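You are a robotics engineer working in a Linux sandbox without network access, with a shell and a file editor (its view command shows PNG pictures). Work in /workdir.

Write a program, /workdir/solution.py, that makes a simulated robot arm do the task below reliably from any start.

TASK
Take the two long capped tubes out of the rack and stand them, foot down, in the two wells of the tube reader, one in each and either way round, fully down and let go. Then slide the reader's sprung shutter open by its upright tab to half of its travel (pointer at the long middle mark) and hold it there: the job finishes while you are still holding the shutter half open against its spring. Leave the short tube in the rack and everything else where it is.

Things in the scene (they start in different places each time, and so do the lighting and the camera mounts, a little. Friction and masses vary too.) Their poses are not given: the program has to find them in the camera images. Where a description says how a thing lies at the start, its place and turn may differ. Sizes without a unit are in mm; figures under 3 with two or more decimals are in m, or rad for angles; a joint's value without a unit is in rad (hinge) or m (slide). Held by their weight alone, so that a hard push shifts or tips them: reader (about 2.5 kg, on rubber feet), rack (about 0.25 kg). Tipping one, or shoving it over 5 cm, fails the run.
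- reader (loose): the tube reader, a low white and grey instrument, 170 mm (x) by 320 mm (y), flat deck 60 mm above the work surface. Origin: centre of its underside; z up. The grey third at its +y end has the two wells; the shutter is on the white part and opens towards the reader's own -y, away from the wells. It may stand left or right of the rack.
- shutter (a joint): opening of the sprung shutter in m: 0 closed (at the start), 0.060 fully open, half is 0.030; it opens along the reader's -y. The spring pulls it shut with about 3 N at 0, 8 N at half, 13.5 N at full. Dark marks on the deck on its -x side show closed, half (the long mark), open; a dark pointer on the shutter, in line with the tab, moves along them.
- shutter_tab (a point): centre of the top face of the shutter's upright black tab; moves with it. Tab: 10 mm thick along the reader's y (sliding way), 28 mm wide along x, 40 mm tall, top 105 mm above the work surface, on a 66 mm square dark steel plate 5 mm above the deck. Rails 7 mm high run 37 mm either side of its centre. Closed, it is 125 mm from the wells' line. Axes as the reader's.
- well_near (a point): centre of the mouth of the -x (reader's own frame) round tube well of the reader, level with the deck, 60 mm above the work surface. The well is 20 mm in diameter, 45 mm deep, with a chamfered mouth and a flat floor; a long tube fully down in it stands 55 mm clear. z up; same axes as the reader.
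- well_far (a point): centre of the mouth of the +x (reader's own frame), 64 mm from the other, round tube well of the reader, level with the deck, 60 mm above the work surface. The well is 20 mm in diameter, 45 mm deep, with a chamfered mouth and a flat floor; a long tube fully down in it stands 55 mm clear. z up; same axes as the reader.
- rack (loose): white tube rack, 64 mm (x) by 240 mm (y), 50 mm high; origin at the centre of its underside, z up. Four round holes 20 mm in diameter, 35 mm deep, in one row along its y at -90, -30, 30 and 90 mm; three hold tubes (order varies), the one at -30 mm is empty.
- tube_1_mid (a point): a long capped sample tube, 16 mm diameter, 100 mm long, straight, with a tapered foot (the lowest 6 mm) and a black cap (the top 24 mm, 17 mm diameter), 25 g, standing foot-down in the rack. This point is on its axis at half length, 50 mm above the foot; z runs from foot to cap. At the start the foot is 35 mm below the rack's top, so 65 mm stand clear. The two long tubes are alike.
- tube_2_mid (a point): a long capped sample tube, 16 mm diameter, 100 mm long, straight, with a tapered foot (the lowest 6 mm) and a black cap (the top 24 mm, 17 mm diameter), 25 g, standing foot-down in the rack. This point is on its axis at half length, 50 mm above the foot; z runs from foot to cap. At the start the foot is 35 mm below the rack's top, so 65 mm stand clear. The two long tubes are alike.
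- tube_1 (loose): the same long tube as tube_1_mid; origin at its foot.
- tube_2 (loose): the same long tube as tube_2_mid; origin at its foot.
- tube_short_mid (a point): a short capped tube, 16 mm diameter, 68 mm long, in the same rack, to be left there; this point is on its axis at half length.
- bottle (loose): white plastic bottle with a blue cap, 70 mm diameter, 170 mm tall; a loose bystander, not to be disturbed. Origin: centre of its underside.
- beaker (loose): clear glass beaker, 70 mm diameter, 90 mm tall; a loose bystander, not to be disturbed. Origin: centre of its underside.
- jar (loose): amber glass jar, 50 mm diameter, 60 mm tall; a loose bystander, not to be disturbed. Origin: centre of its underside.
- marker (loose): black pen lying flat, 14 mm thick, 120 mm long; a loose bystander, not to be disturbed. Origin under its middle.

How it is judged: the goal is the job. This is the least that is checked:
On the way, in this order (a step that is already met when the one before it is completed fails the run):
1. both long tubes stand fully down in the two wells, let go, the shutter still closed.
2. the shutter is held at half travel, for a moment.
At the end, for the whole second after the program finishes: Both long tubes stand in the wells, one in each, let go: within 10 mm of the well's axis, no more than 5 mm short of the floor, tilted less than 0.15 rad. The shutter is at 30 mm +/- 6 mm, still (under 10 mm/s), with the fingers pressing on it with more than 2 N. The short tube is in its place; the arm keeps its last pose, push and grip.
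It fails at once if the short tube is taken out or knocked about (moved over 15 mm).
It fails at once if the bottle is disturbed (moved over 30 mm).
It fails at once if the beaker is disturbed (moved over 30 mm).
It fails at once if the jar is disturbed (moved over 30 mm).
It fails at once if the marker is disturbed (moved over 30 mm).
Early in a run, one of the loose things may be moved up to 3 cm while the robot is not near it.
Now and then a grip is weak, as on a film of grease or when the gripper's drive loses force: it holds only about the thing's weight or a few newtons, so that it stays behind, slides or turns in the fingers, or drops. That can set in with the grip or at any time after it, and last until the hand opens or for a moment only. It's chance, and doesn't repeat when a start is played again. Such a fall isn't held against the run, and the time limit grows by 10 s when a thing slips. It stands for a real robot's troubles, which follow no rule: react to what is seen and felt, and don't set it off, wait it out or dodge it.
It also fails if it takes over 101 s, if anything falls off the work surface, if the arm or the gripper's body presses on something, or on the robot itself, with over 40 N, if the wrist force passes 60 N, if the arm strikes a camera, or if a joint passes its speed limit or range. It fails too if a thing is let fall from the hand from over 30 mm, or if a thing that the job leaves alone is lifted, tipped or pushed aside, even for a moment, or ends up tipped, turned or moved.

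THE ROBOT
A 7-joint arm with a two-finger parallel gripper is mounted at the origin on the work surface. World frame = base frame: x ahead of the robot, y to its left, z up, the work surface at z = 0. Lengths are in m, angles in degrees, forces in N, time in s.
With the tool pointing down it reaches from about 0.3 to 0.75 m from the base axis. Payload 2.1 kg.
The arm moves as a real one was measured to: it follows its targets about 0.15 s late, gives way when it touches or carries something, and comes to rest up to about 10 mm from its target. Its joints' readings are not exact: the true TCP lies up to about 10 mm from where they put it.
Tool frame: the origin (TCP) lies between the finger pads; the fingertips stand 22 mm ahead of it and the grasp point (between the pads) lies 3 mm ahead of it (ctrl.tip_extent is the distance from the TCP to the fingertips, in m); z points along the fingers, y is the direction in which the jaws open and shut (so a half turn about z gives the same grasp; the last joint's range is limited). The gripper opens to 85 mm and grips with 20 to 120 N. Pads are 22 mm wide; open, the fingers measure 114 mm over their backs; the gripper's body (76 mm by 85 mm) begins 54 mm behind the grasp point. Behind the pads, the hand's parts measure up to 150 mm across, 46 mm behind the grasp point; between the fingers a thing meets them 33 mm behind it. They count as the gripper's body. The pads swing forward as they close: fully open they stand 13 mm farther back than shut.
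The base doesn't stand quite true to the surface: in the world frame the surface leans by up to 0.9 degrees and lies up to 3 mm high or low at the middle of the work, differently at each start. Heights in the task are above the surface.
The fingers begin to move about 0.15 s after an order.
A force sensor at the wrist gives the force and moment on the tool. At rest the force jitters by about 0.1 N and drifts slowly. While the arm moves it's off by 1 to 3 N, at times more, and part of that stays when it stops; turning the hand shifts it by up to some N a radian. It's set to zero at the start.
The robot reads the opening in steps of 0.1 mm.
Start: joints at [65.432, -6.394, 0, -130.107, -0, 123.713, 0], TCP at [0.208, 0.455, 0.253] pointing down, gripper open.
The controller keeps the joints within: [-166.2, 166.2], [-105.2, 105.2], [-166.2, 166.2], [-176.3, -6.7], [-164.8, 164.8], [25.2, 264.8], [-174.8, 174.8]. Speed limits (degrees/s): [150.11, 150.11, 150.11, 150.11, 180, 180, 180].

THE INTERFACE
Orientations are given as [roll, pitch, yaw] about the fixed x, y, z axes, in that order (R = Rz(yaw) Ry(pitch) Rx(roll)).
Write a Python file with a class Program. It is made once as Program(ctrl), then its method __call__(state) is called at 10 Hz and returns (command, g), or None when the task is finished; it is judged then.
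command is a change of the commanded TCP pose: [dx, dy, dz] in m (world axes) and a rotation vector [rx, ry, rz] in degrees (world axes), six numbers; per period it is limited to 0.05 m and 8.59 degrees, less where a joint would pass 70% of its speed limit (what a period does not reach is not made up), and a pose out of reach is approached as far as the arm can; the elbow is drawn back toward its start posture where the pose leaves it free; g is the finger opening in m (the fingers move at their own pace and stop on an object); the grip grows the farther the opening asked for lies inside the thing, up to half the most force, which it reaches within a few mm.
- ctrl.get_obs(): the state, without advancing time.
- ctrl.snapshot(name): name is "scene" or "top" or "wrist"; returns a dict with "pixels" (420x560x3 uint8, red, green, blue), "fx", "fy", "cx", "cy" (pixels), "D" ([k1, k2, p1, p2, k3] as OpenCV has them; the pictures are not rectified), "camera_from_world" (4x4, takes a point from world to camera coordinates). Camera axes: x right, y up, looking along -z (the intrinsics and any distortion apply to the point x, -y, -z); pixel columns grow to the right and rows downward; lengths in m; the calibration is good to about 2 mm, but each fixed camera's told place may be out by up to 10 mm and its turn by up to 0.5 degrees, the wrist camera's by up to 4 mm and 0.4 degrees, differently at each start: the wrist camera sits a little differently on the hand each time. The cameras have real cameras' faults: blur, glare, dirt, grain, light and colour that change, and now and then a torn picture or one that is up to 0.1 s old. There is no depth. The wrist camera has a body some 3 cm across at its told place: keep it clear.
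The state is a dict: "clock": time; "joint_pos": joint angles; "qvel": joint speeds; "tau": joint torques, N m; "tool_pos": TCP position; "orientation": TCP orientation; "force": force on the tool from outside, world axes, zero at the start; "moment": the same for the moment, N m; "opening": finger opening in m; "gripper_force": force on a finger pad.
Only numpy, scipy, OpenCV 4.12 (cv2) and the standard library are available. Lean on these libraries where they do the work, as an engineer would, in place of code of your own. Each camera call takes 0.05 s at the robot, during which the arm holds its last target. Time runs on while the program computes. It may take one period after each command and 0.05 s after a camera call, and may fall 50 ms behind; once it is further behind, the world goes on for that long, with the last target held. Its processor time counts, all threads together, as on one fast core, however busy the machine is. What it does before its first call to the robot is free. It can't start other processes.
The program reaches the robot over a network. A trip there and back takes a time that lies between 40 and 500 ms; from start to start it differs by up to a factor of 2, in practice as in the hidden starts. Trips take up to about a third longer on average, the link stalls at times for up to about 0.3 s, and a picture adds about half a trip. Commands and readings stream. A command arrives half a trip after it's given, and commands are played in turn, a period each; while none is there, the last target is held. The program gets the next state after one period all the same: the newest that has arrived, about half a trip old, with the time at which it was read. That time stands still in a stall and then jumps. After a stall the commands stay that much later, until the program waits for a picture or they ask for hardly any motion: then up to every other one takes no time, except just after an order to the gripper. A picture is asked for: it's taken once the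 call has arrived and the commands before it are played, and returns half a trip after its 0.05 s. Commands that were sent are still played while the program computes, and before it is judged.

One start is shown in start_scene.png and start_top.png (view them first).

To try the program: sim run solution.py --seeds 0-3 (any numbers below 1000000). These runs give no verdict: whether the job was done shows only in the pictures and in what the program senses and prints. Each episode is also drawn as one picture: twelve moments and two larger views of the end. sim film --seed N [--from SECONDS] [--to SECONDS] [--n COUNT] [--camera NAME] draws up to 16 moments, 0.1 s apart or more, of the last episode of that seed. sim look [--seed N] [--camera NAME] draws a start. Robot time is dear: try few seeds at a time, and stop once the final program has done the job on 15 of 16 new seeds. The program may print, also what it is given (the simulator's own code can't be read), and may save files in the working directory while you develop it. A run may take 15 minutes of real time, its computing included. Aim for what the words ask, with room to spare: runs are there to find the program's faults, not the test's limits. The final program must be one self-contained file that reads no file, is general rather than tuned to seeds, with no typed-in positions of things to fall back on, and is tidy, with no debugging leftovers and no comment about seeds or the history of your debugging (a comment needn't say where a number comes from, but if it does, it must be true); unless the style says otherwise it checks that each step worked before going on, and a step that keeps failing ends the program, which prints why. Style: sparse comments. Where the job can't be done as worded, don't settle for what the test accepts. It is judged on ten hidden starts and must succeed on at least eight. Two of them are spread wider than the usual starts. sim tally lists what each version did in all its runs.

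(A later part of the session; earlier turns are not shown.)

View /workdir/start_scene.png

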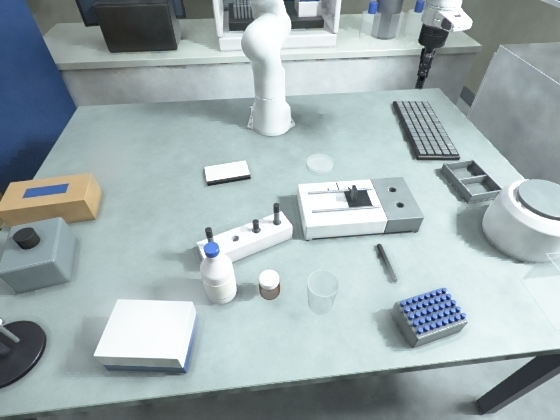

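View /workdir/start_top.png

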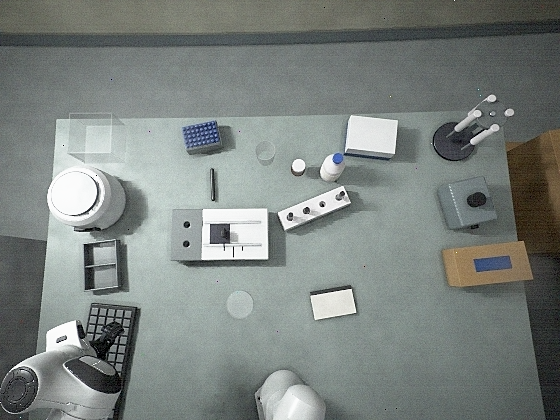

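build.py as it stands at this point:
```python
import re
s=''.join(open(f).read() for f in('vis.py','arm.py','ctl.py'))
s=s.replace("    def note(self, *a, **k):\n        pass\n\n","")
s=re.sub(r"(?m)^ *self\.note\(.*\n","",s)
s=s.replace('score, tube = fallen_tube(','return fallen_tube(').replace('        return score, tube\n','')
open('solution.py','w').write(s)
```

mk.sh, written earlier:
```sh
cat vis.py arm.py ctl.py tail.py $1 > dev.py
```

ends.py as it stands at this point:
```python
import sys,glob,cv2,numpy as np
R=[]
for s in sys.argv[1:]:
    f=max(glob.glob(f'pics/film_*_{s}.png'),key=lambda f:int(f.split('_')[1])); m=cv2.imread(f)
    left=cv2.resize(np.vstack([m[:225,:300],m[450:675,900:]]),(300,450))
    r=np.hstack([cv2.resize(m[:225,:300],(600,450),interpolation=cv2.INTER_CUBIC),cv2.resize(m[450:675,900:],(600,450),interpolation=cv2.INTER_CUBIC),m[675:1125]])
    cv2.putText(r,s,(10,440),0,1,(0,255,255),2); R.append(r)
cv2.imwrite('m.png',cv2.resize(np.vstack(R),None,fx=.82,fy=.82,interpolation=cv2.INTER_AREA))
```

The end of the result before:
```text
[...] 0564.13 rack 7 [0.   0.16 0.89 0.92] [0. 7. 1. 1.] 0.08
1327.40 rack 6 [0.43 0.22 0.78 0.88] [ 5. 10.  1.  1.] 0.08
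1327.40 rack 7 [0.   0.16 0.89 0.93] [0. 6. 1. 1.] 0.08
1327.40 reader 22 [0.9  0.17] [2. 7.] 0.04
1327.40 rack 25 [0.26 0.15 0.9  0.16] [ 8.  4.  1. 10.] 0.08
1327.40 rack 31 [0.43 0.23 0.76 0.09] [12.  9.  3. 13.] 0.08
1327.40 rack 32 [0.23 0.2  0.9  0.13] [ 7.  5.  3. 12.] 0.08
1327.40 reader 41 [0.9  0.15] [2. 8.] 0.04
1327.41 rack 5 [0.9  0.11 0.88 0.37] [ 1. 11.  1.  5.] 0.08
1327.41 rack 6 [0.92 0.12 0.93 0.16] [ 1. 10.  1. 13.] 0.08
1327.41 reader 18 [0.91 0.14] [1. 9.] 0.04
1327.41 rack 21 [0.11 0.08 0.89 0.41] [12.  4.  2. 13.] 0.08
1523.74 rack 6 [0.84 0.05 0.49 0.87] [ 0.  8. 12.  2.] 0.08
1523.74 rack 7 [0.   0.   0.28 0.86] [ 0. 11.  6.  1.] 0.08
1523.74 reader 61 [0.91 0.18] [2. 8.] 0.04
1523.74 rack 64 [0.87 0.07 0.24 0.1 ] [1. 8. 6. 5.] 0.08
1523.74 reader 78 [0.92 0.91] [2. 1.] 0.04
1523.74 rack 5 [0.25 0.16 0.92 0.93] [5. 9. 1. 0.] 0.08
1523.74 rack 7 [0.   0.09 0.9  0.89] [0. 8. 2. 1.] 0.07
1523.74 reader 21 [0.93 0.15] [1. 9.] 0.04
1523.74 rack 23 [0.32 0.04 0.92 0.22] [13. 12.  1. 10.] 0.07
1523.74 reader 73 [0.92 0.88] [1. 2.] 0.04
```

```bash
cd /workdir && sed -i 's/np.array(\[10, 20, 10\]) \* MM/np.array([10, -20, 10]) * MM/' ctl.py && cat > faults.py <<'E'

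_Q=Program
class Program(_Q):
    def __init__(s,c):
        super().__init__(c); s.k=0; s.weak=lambda:False; s.tabs=0
        firm=s.arm.firm; s.arm.firm=lambda:firm() and not s.weak()
        drag=s.arm.drag
        def d(*a):
            s.tabs+=1
            if s.tabs==1:
                t=s.arm.state['clock']; s.weak=lambda:t+1.3<s.arm.state['clock']<t+3
            yield from drag(*a)
        s.arm.drag=d
    def lift_off(s,up,dist):
        s.k+=1; a=s.arm
        if s.k==1:
            yield from a.release(); yield from a.move(a.goal.shifted(s.rack.pose.R.apply([0,.023,0])),.02); yield from a.wait(4)
            yield from a.move(a.goal.shifted(.04*Z),.05)
            raise Lost('leaned')
        if s.k==3:
            t=a.state['clock']; s.weak=lambda:t+.3<a.state['clock']<t+3
        yield from super().lift_off(up,dist)
E
sh mk.sh faults.py && sim run dev.py --seeds 105 2>&1 | cut -c1-170
```

```text
seed 105: ran (73.98 s, 0.31 s of it while the program computed)
  peaks (forces smoothed over 0.04 s; joint_speed as a share of its limit): {'wrist_N': 18.52, 'joint_speed': 0.27}
  printed:
    id 222519.52_56
    2.9 mount [0.91 3.28 1.96] 0.936
    2.9 survey [0.47 0.28 0.  ] 4.0 [ 0.45 -0.27  0.  ] -4.0
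    6.1 rack [ 446.12 -280.45    5.67] [-0.02 -0.13 -4.04] 0.9091
    6.1 tubes [0.27 0.26 0.89 0.91]
    7.6 rack [ 446.57 -279.85    6.42] [-0.02 -0.14 -4.08] 0.9237
    7.6 cap 0.9041 [  0.49  90.06 115.  ]
    10.1 grip 0.0149 [ 0.69 -0.3   0.84] 58.3876 [ -1.71  -0.06 -10.36] [ 0.01 -0.   -1.  ]
    At 14 s leaned; taking stock.
    14.1 lost [ 0.45 -0.19  0.02]
    16.1 rack [ 446.42 -277.46    5.88] [-0.03 -0.18 -4.04] 0.9156
    16.1 tubes [0.28 0.31 0.88 0.85]
    17.5 rack [ 446.75 -277.2     5.95] [-0.   -0.21 -4.09] 0.8896
    17.5 cap 0.8973 [  0.76  30.38 115.01]
    19.9 grip 0.0149 [ 0.53 -0.59  0.52] 58.4639 [ -1.55  -0.44 -10.22] [ 0.01 -0.   -1.  ]
    24.7 held [-0.95  0.   -9.33] [-1.62  0.37 90.67] 0.8219
    24.7 reader [467.11 275.89   5.56] [-0.16  0.64  0.54] 0.9771
    26.3 held [-0.58  0.15 -8.84] [-1.55  0.27 91.16] 0.8767
    26.3 reader [467.11 275.98   5.13] [-0.23  0.82  0.5 ] 0.8901
    27.7 enter [0.81 0.77 2.79]
    29.5 insert [ 31.92 110.84  14.87] [-1.05 -1.78  7.5 ] 59.2169
    31.9 reader [466.39 275.4    4.35] [-0.15  0.79  0.57] 0.9587
    31.9 tubes [0.9  0.17]
    34.6 rack [ 447.03 -276.8     6.34] [-0.   -0.21 -4.12] 0.9664
    34.6 cap 0.8207 [  1.71 100.9  114.53]
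    38.4 grip 0.0148 [ 0.7  -0.82  2.92] 58.467 [-1.54 -9.98 -7.81] [ 0.02 -0.14 -0.99]
    At 40 s the grip was weak; taking stock.
    40.2 lost [ 0.46 -0.19  0.04]
    42.7 rack [ 443.82 -278.75    5.81] [-0.1  -0.23 -2.56] 0.9481
    42.7 tubes [0.27 0.13 0.31 0.89]
    44.5 rack [ 444.29 -278.04    6.63] [-0.11 -0.25 -2.4 ] 0.9661
    44.5 cap 0.8941 [  1.9   88.49 114.98]
    47.0 grip 0.0149 [0.46 0.25 2.42] 58.3685 [ -1.4   -0.89 -10.22] [ 0.02  0.02 -1.  ]
    51.3 held [-0.91  0.1  -8.91] [-1.49 -0.6  91.08] 0.8082
    51.3 reader [466.71 276.38   5.37] [-0.14  0.89  0.58] 0.9595
    52.7 held [-0.37  0.3  -8.16] [-1.2  -0.64 91.83] 0.7945
    52.7 reader [466.36 277.39   6.18] [-0.15  0.9   0.69] 0.9813
    54.5 enter [0.15 1.06 3.15]
    56.3 insert [-31.69 110.94  12.95] [ 0.4  -1.85  9.19] 59.4161
    58.8 reader [466.31 275.41   4.38] [-0.12  0.85  0.58] 0.905
    58.8 tubes [0.91 0.81]
    61.8 tab 0.0091 [-3.17 -2.92  4.17]
    63.1 pulled [-0.86  6.06 15.16] [ -5.16  -4.18 -20.26   5.06  -3.1    4.91] [  1.39 -13.72   4.18 -11.42  17.68  -0.13]
    The shutter could not be held; letting go and looking again.
    66.8 reader [466.33 275.39   4.35] [-0.12  0.8   0.57] 0.9292
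    66.8 tubes [0.92 0.82]
    69.7 tab 0.009 [ 1.11  0.94 -2.48]
    72.2 pulled [ 0.03  8.67 15.6 ] [ -4.19 -11.47 -20.83   9.    -0.53  -1.85] [  0.17  -0.61   4.3  -14.16  23.18  -0.58]
    72.2 open 0.0295 0.8806 0.0299 [466.16 274.75   2.97]
    Both tubes are in; holding the shutter at 29.5 mm.
seed 105 drawn, picture: /workdir/pics/film_41_105.png
1 run
```

```bash
cd /workdir && python3 build.py && python3 -m pyflakes solution.py; awk 'length>118' solution.py; grep -n "note(" solution.py; sim run solution.py --seeds 200-203 2>&1 | cut -c1-200; python3 ends.py 200 201 202 203
```

View /workdir/m.png

```text
seed 200: ran (50.26 s, 0.79 s of it while the program computed)
  peaks (forces smoothed over 0.04 s; joint_speed as a share of its limit): {'wrist_N': 16.9, 'joint_speed': 0.29}
  printed:
    Both tubes are in; holding the shutter at 29.0 mm.
seed 201: ran (44.58 s, 0.36 s of it while the program computed)
  peaks (forces smoothed over 0.04 s; joint_speed as a share of its limit): {'wrist_N': 16.96, 'joint_speed': 0.27}
  printed:
    Both tubes are in; holding the shutter at 28.8 mm.
seed 202: ran (46.43 s, 0.69 s of it while the program computed)
  peaks (forces smoothed over 0.04 s; joint_speed as a share of its limit): {'wrist_N': 17.07, 'joint_speed': 0.28}
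  printed:
    Both tubes are in; holding the shutter at 29.8 mm.
seed 203: ran (48.9 s, 0.48 s of it while the program computed)
  peaks (forces smoothed over 0.04 s; joint_speed as a share of its limit): {'wrist_N': 16.77, 'joint_speed': 0.42}
  printed:
    Both tubes are in; holding the shutter at 29.5 mm.
seed 200 drawn, picture: /workdir/pics/film_45_200.png
seed 201 drawn, picture: /workdir/pics/film_45_201.png
seed 202 drawn, picture: /workdir/pics/film_45_202.png
seed 203 drawn, picture: /workdir/pics/film_45_203.png
4 run
```

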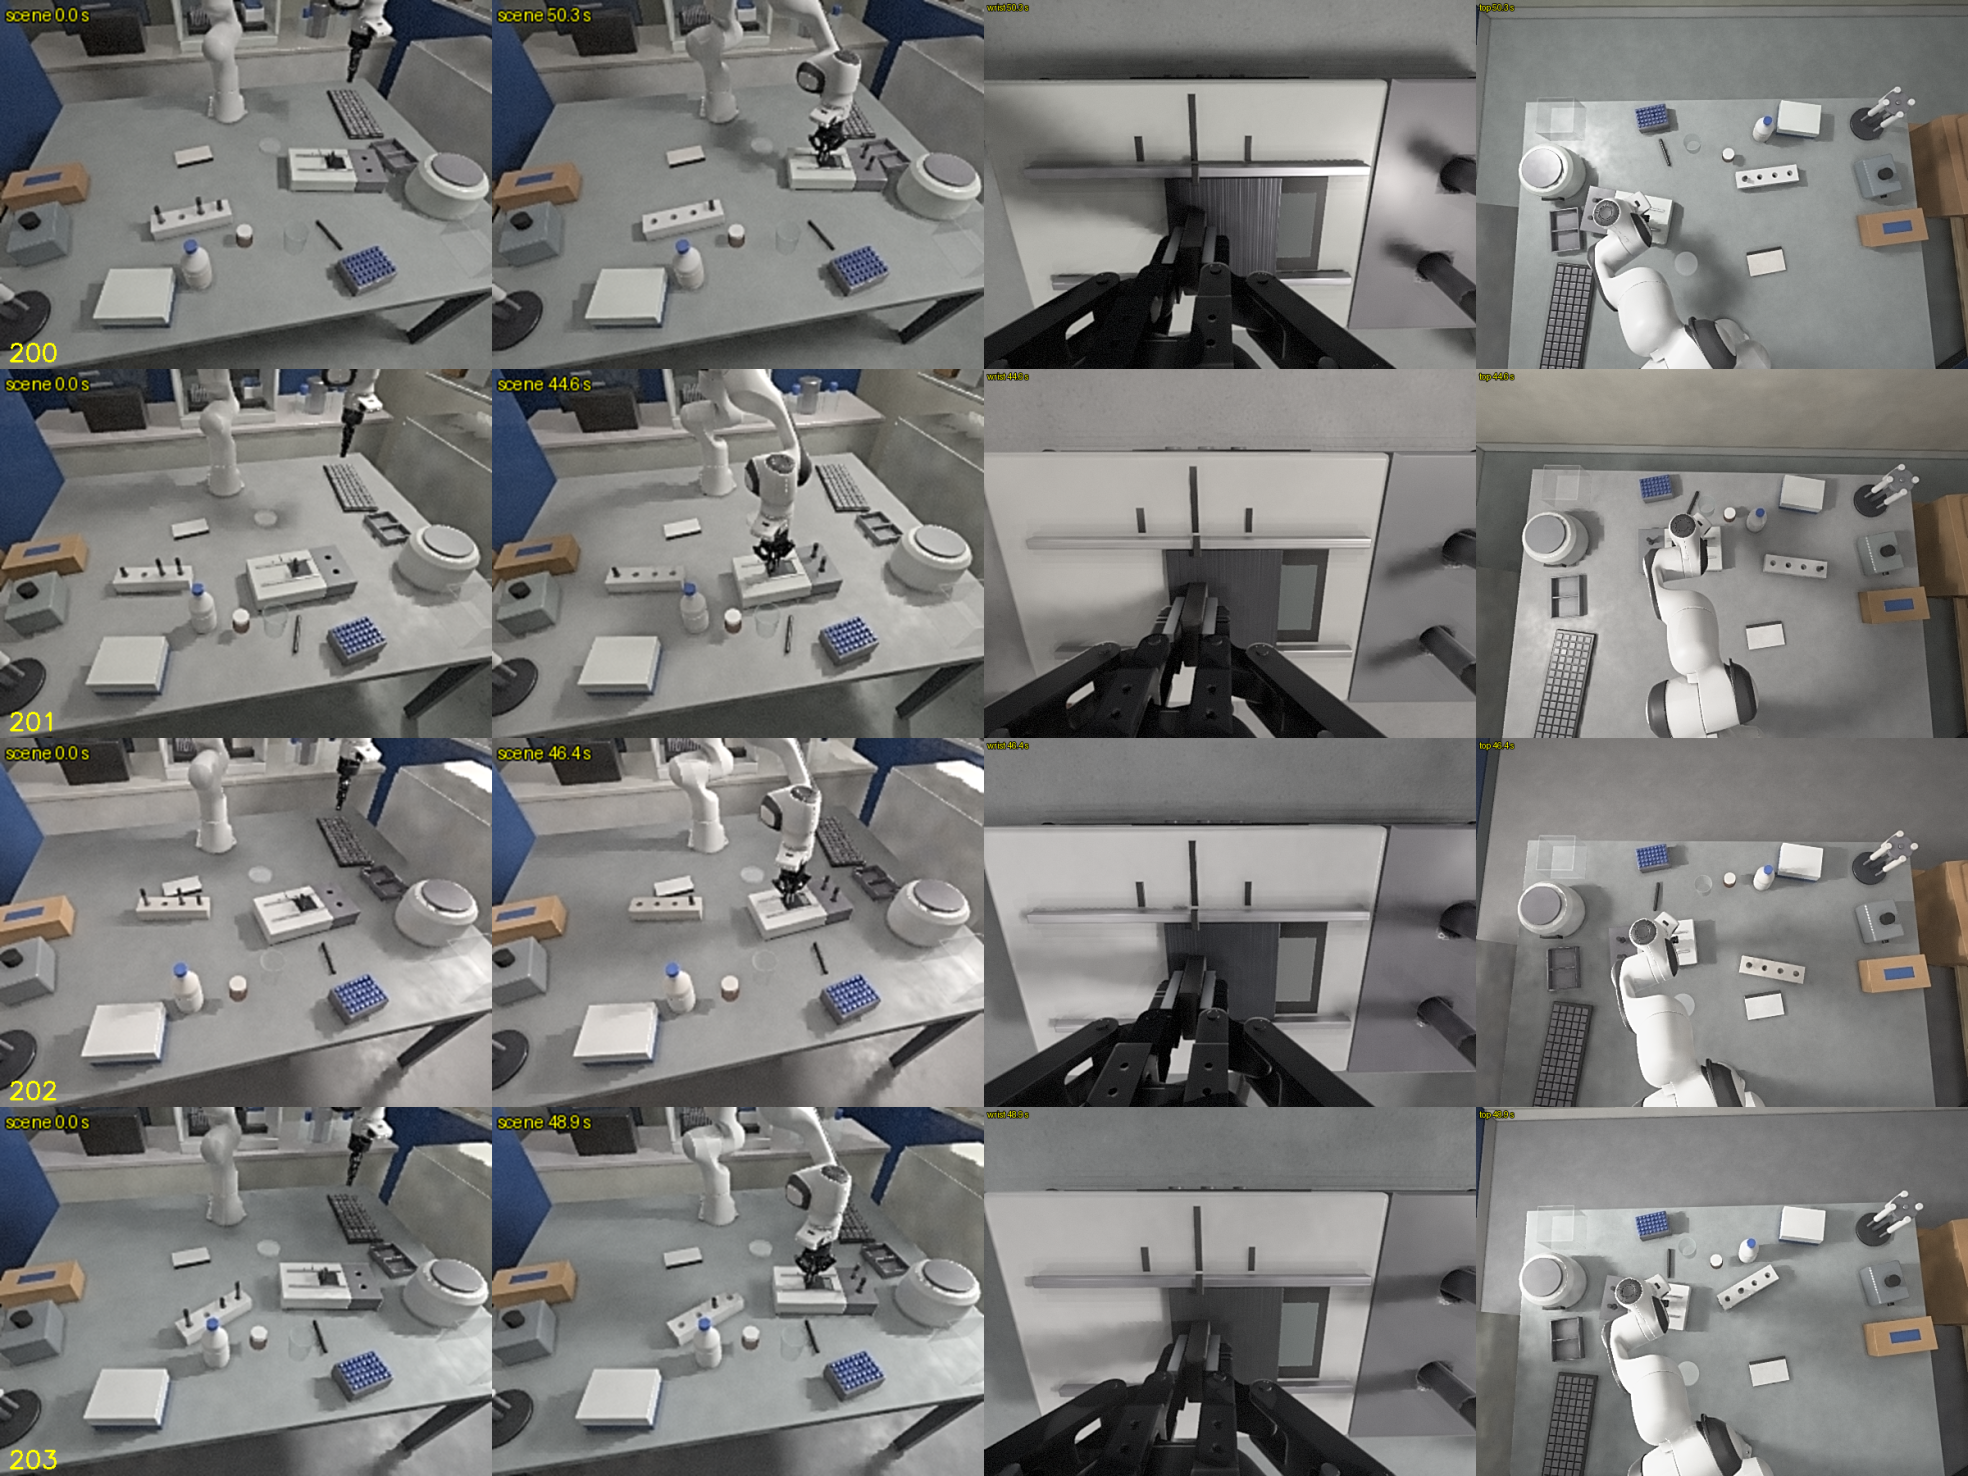

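```bash
cd /workdir && cat > shift.py <<'E'
import sys,glob,cv2,numpy as np
R=[]
for s in sys.argv[1:]:
    f=max(glob.glob(f'pics/film_*_{s}.png'),key=lambda f:int(f.split('_')[1])); m=cv2.imread(f,0).astype('f4')
    F=[m[r*225:r*225+225,c*300:c*300+300] for r in range(3) for c in range(4)]
    n=lambda a:a/a[170:].mean()
    r=np.hstack([cv2.resize(np.clip(128+150*(n(F[b])-n(F[a])),0,255)[70:190,30:270],None,fx=2.6,fy=2.6) for a,b in((0,1),(0,2),(2,11))]).astype('u1')
    cv2.putText(r,s+'  0-1 | 0-2 | 2-end',(10,300),0,.8,255,2); R.append(r)
cv2.imwrite('m2.png',np.vstack(R))
E
python3 shift.py 200 201 202 203
```

View /workdir/m2.png

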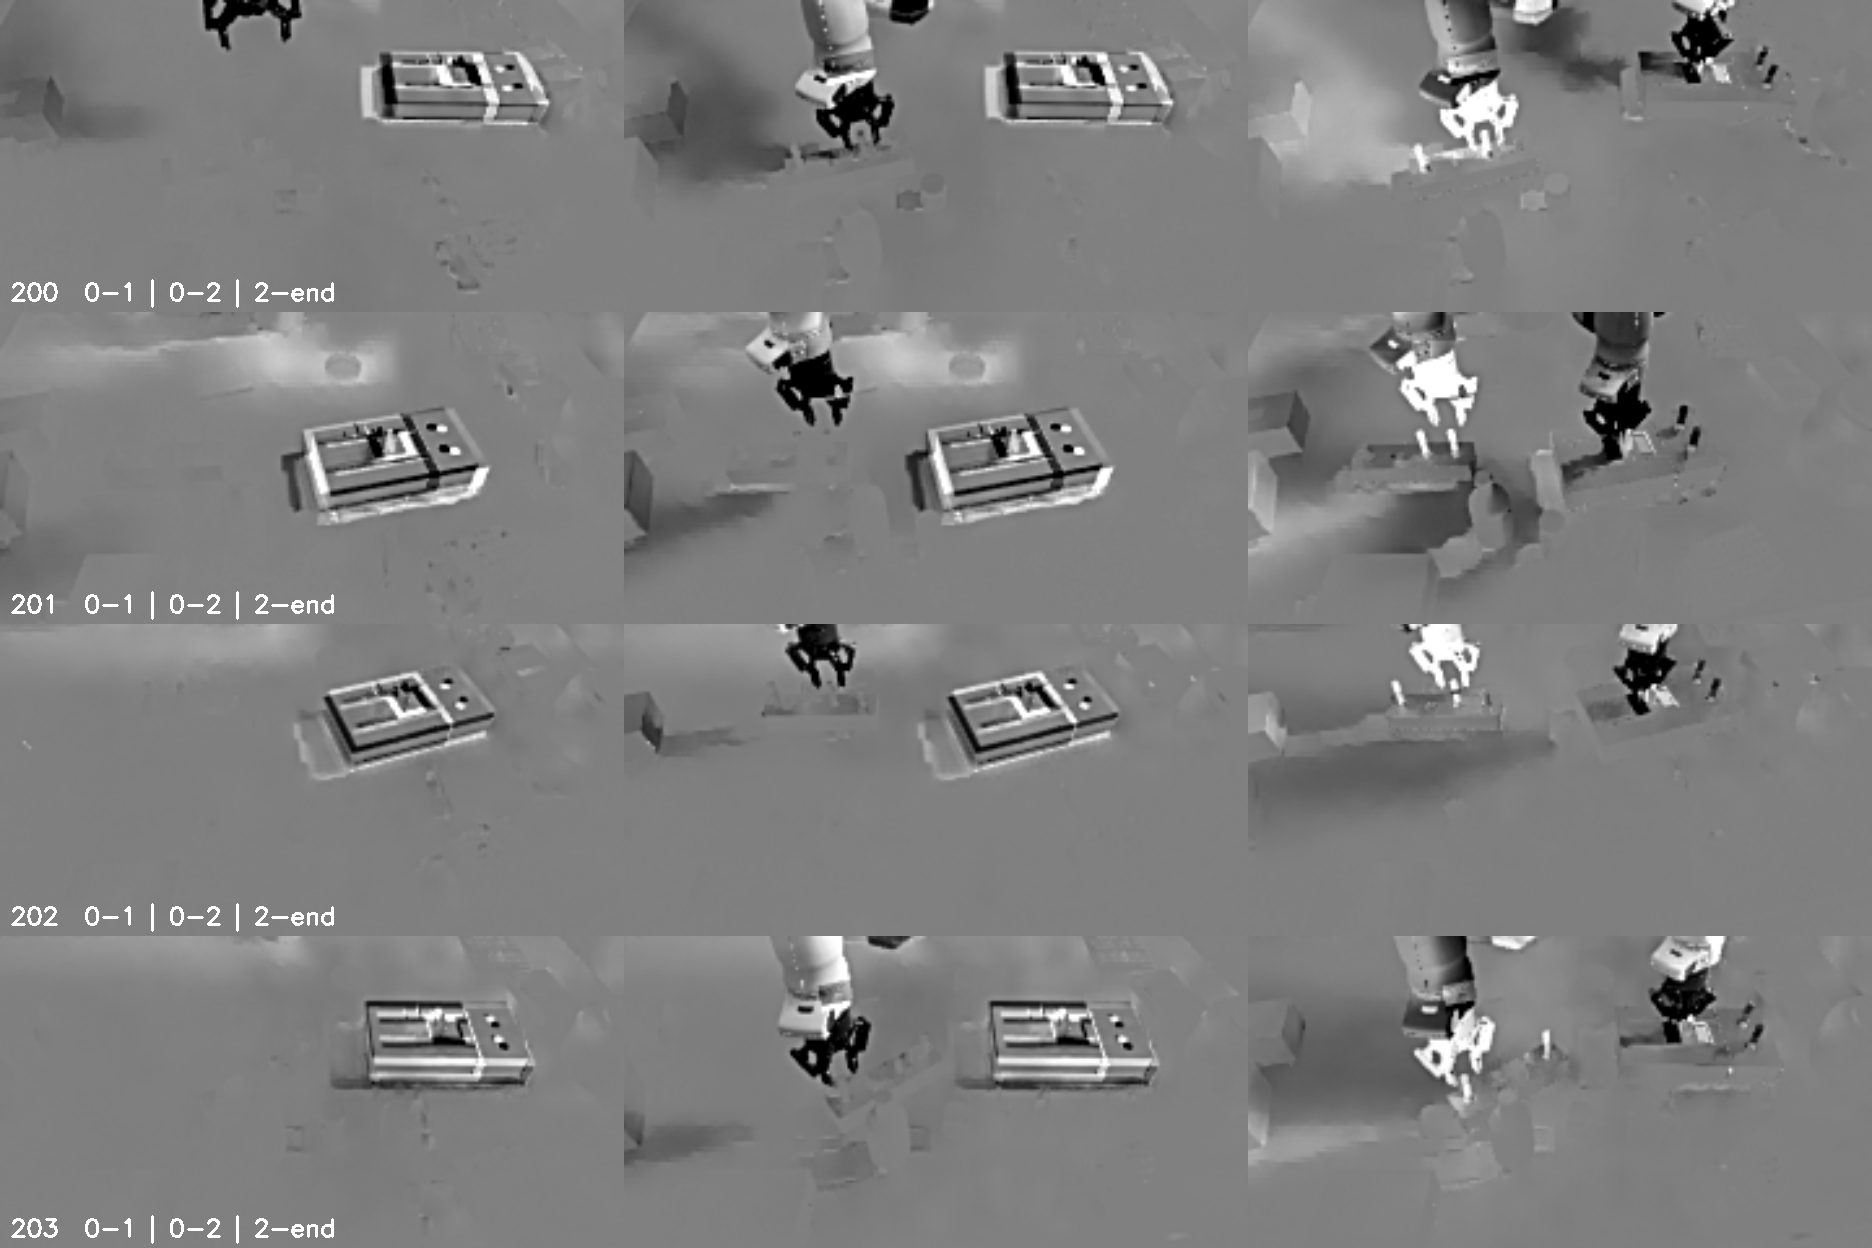

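```bash
cd /workdir && sim run solution.py --seeds 204-207 2>&1 | grep -v drawn | cut -c1-200; python3 ends.py 204 205 206 207; python3 shift.py 204 205 206 207
```

View /workdir/m.png

View /workdir/m2.png

```text
seed 204: ran (49.31 s, 0.11 s of it while the program computed)
  peaks (forces smoothed over 0.04 s; joint_speed as a share of its limit): {'wrist_N': 16.62, 'joint_speed': 0.27}
  printed:
    Both tubes are in; holding the shutter at 29.2 mm.
seed 205: ran (53.53 s, 0.17 s of it while the program computed)
  peaks (forces smoothed over 0.04 s; joint_speed as a share of its limit): {'wrist_N': 20.4, 'joint_speed': 0.29}
  printed:
    At 28 s the grip was weak; taking stock.
    Both tubes are in; holding the shutter at 29.8 mm.
seed 206: ran (47.08 s, 0.07 s of it while the program computed)
  peaks (forces smoothed over 0.04 s; joint_speed as a share of its limit): {'wrist_N': 16.62, 'joint_speed': 0.29}
  printed:
    Both tubes are in; holding the shutter at 28.5 mm.
seed 207: ran (45.11 s, 0.08 s of it while the program computed)
  peaks (forces smoothed over 0.04 s; joint_speed as a share of its limit): {'wrist_N': 17.13, 'joint_speed': 0.27}
  printed:
    Both tubes are in; holding the shutter at 28.8 mm.
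4 run
```

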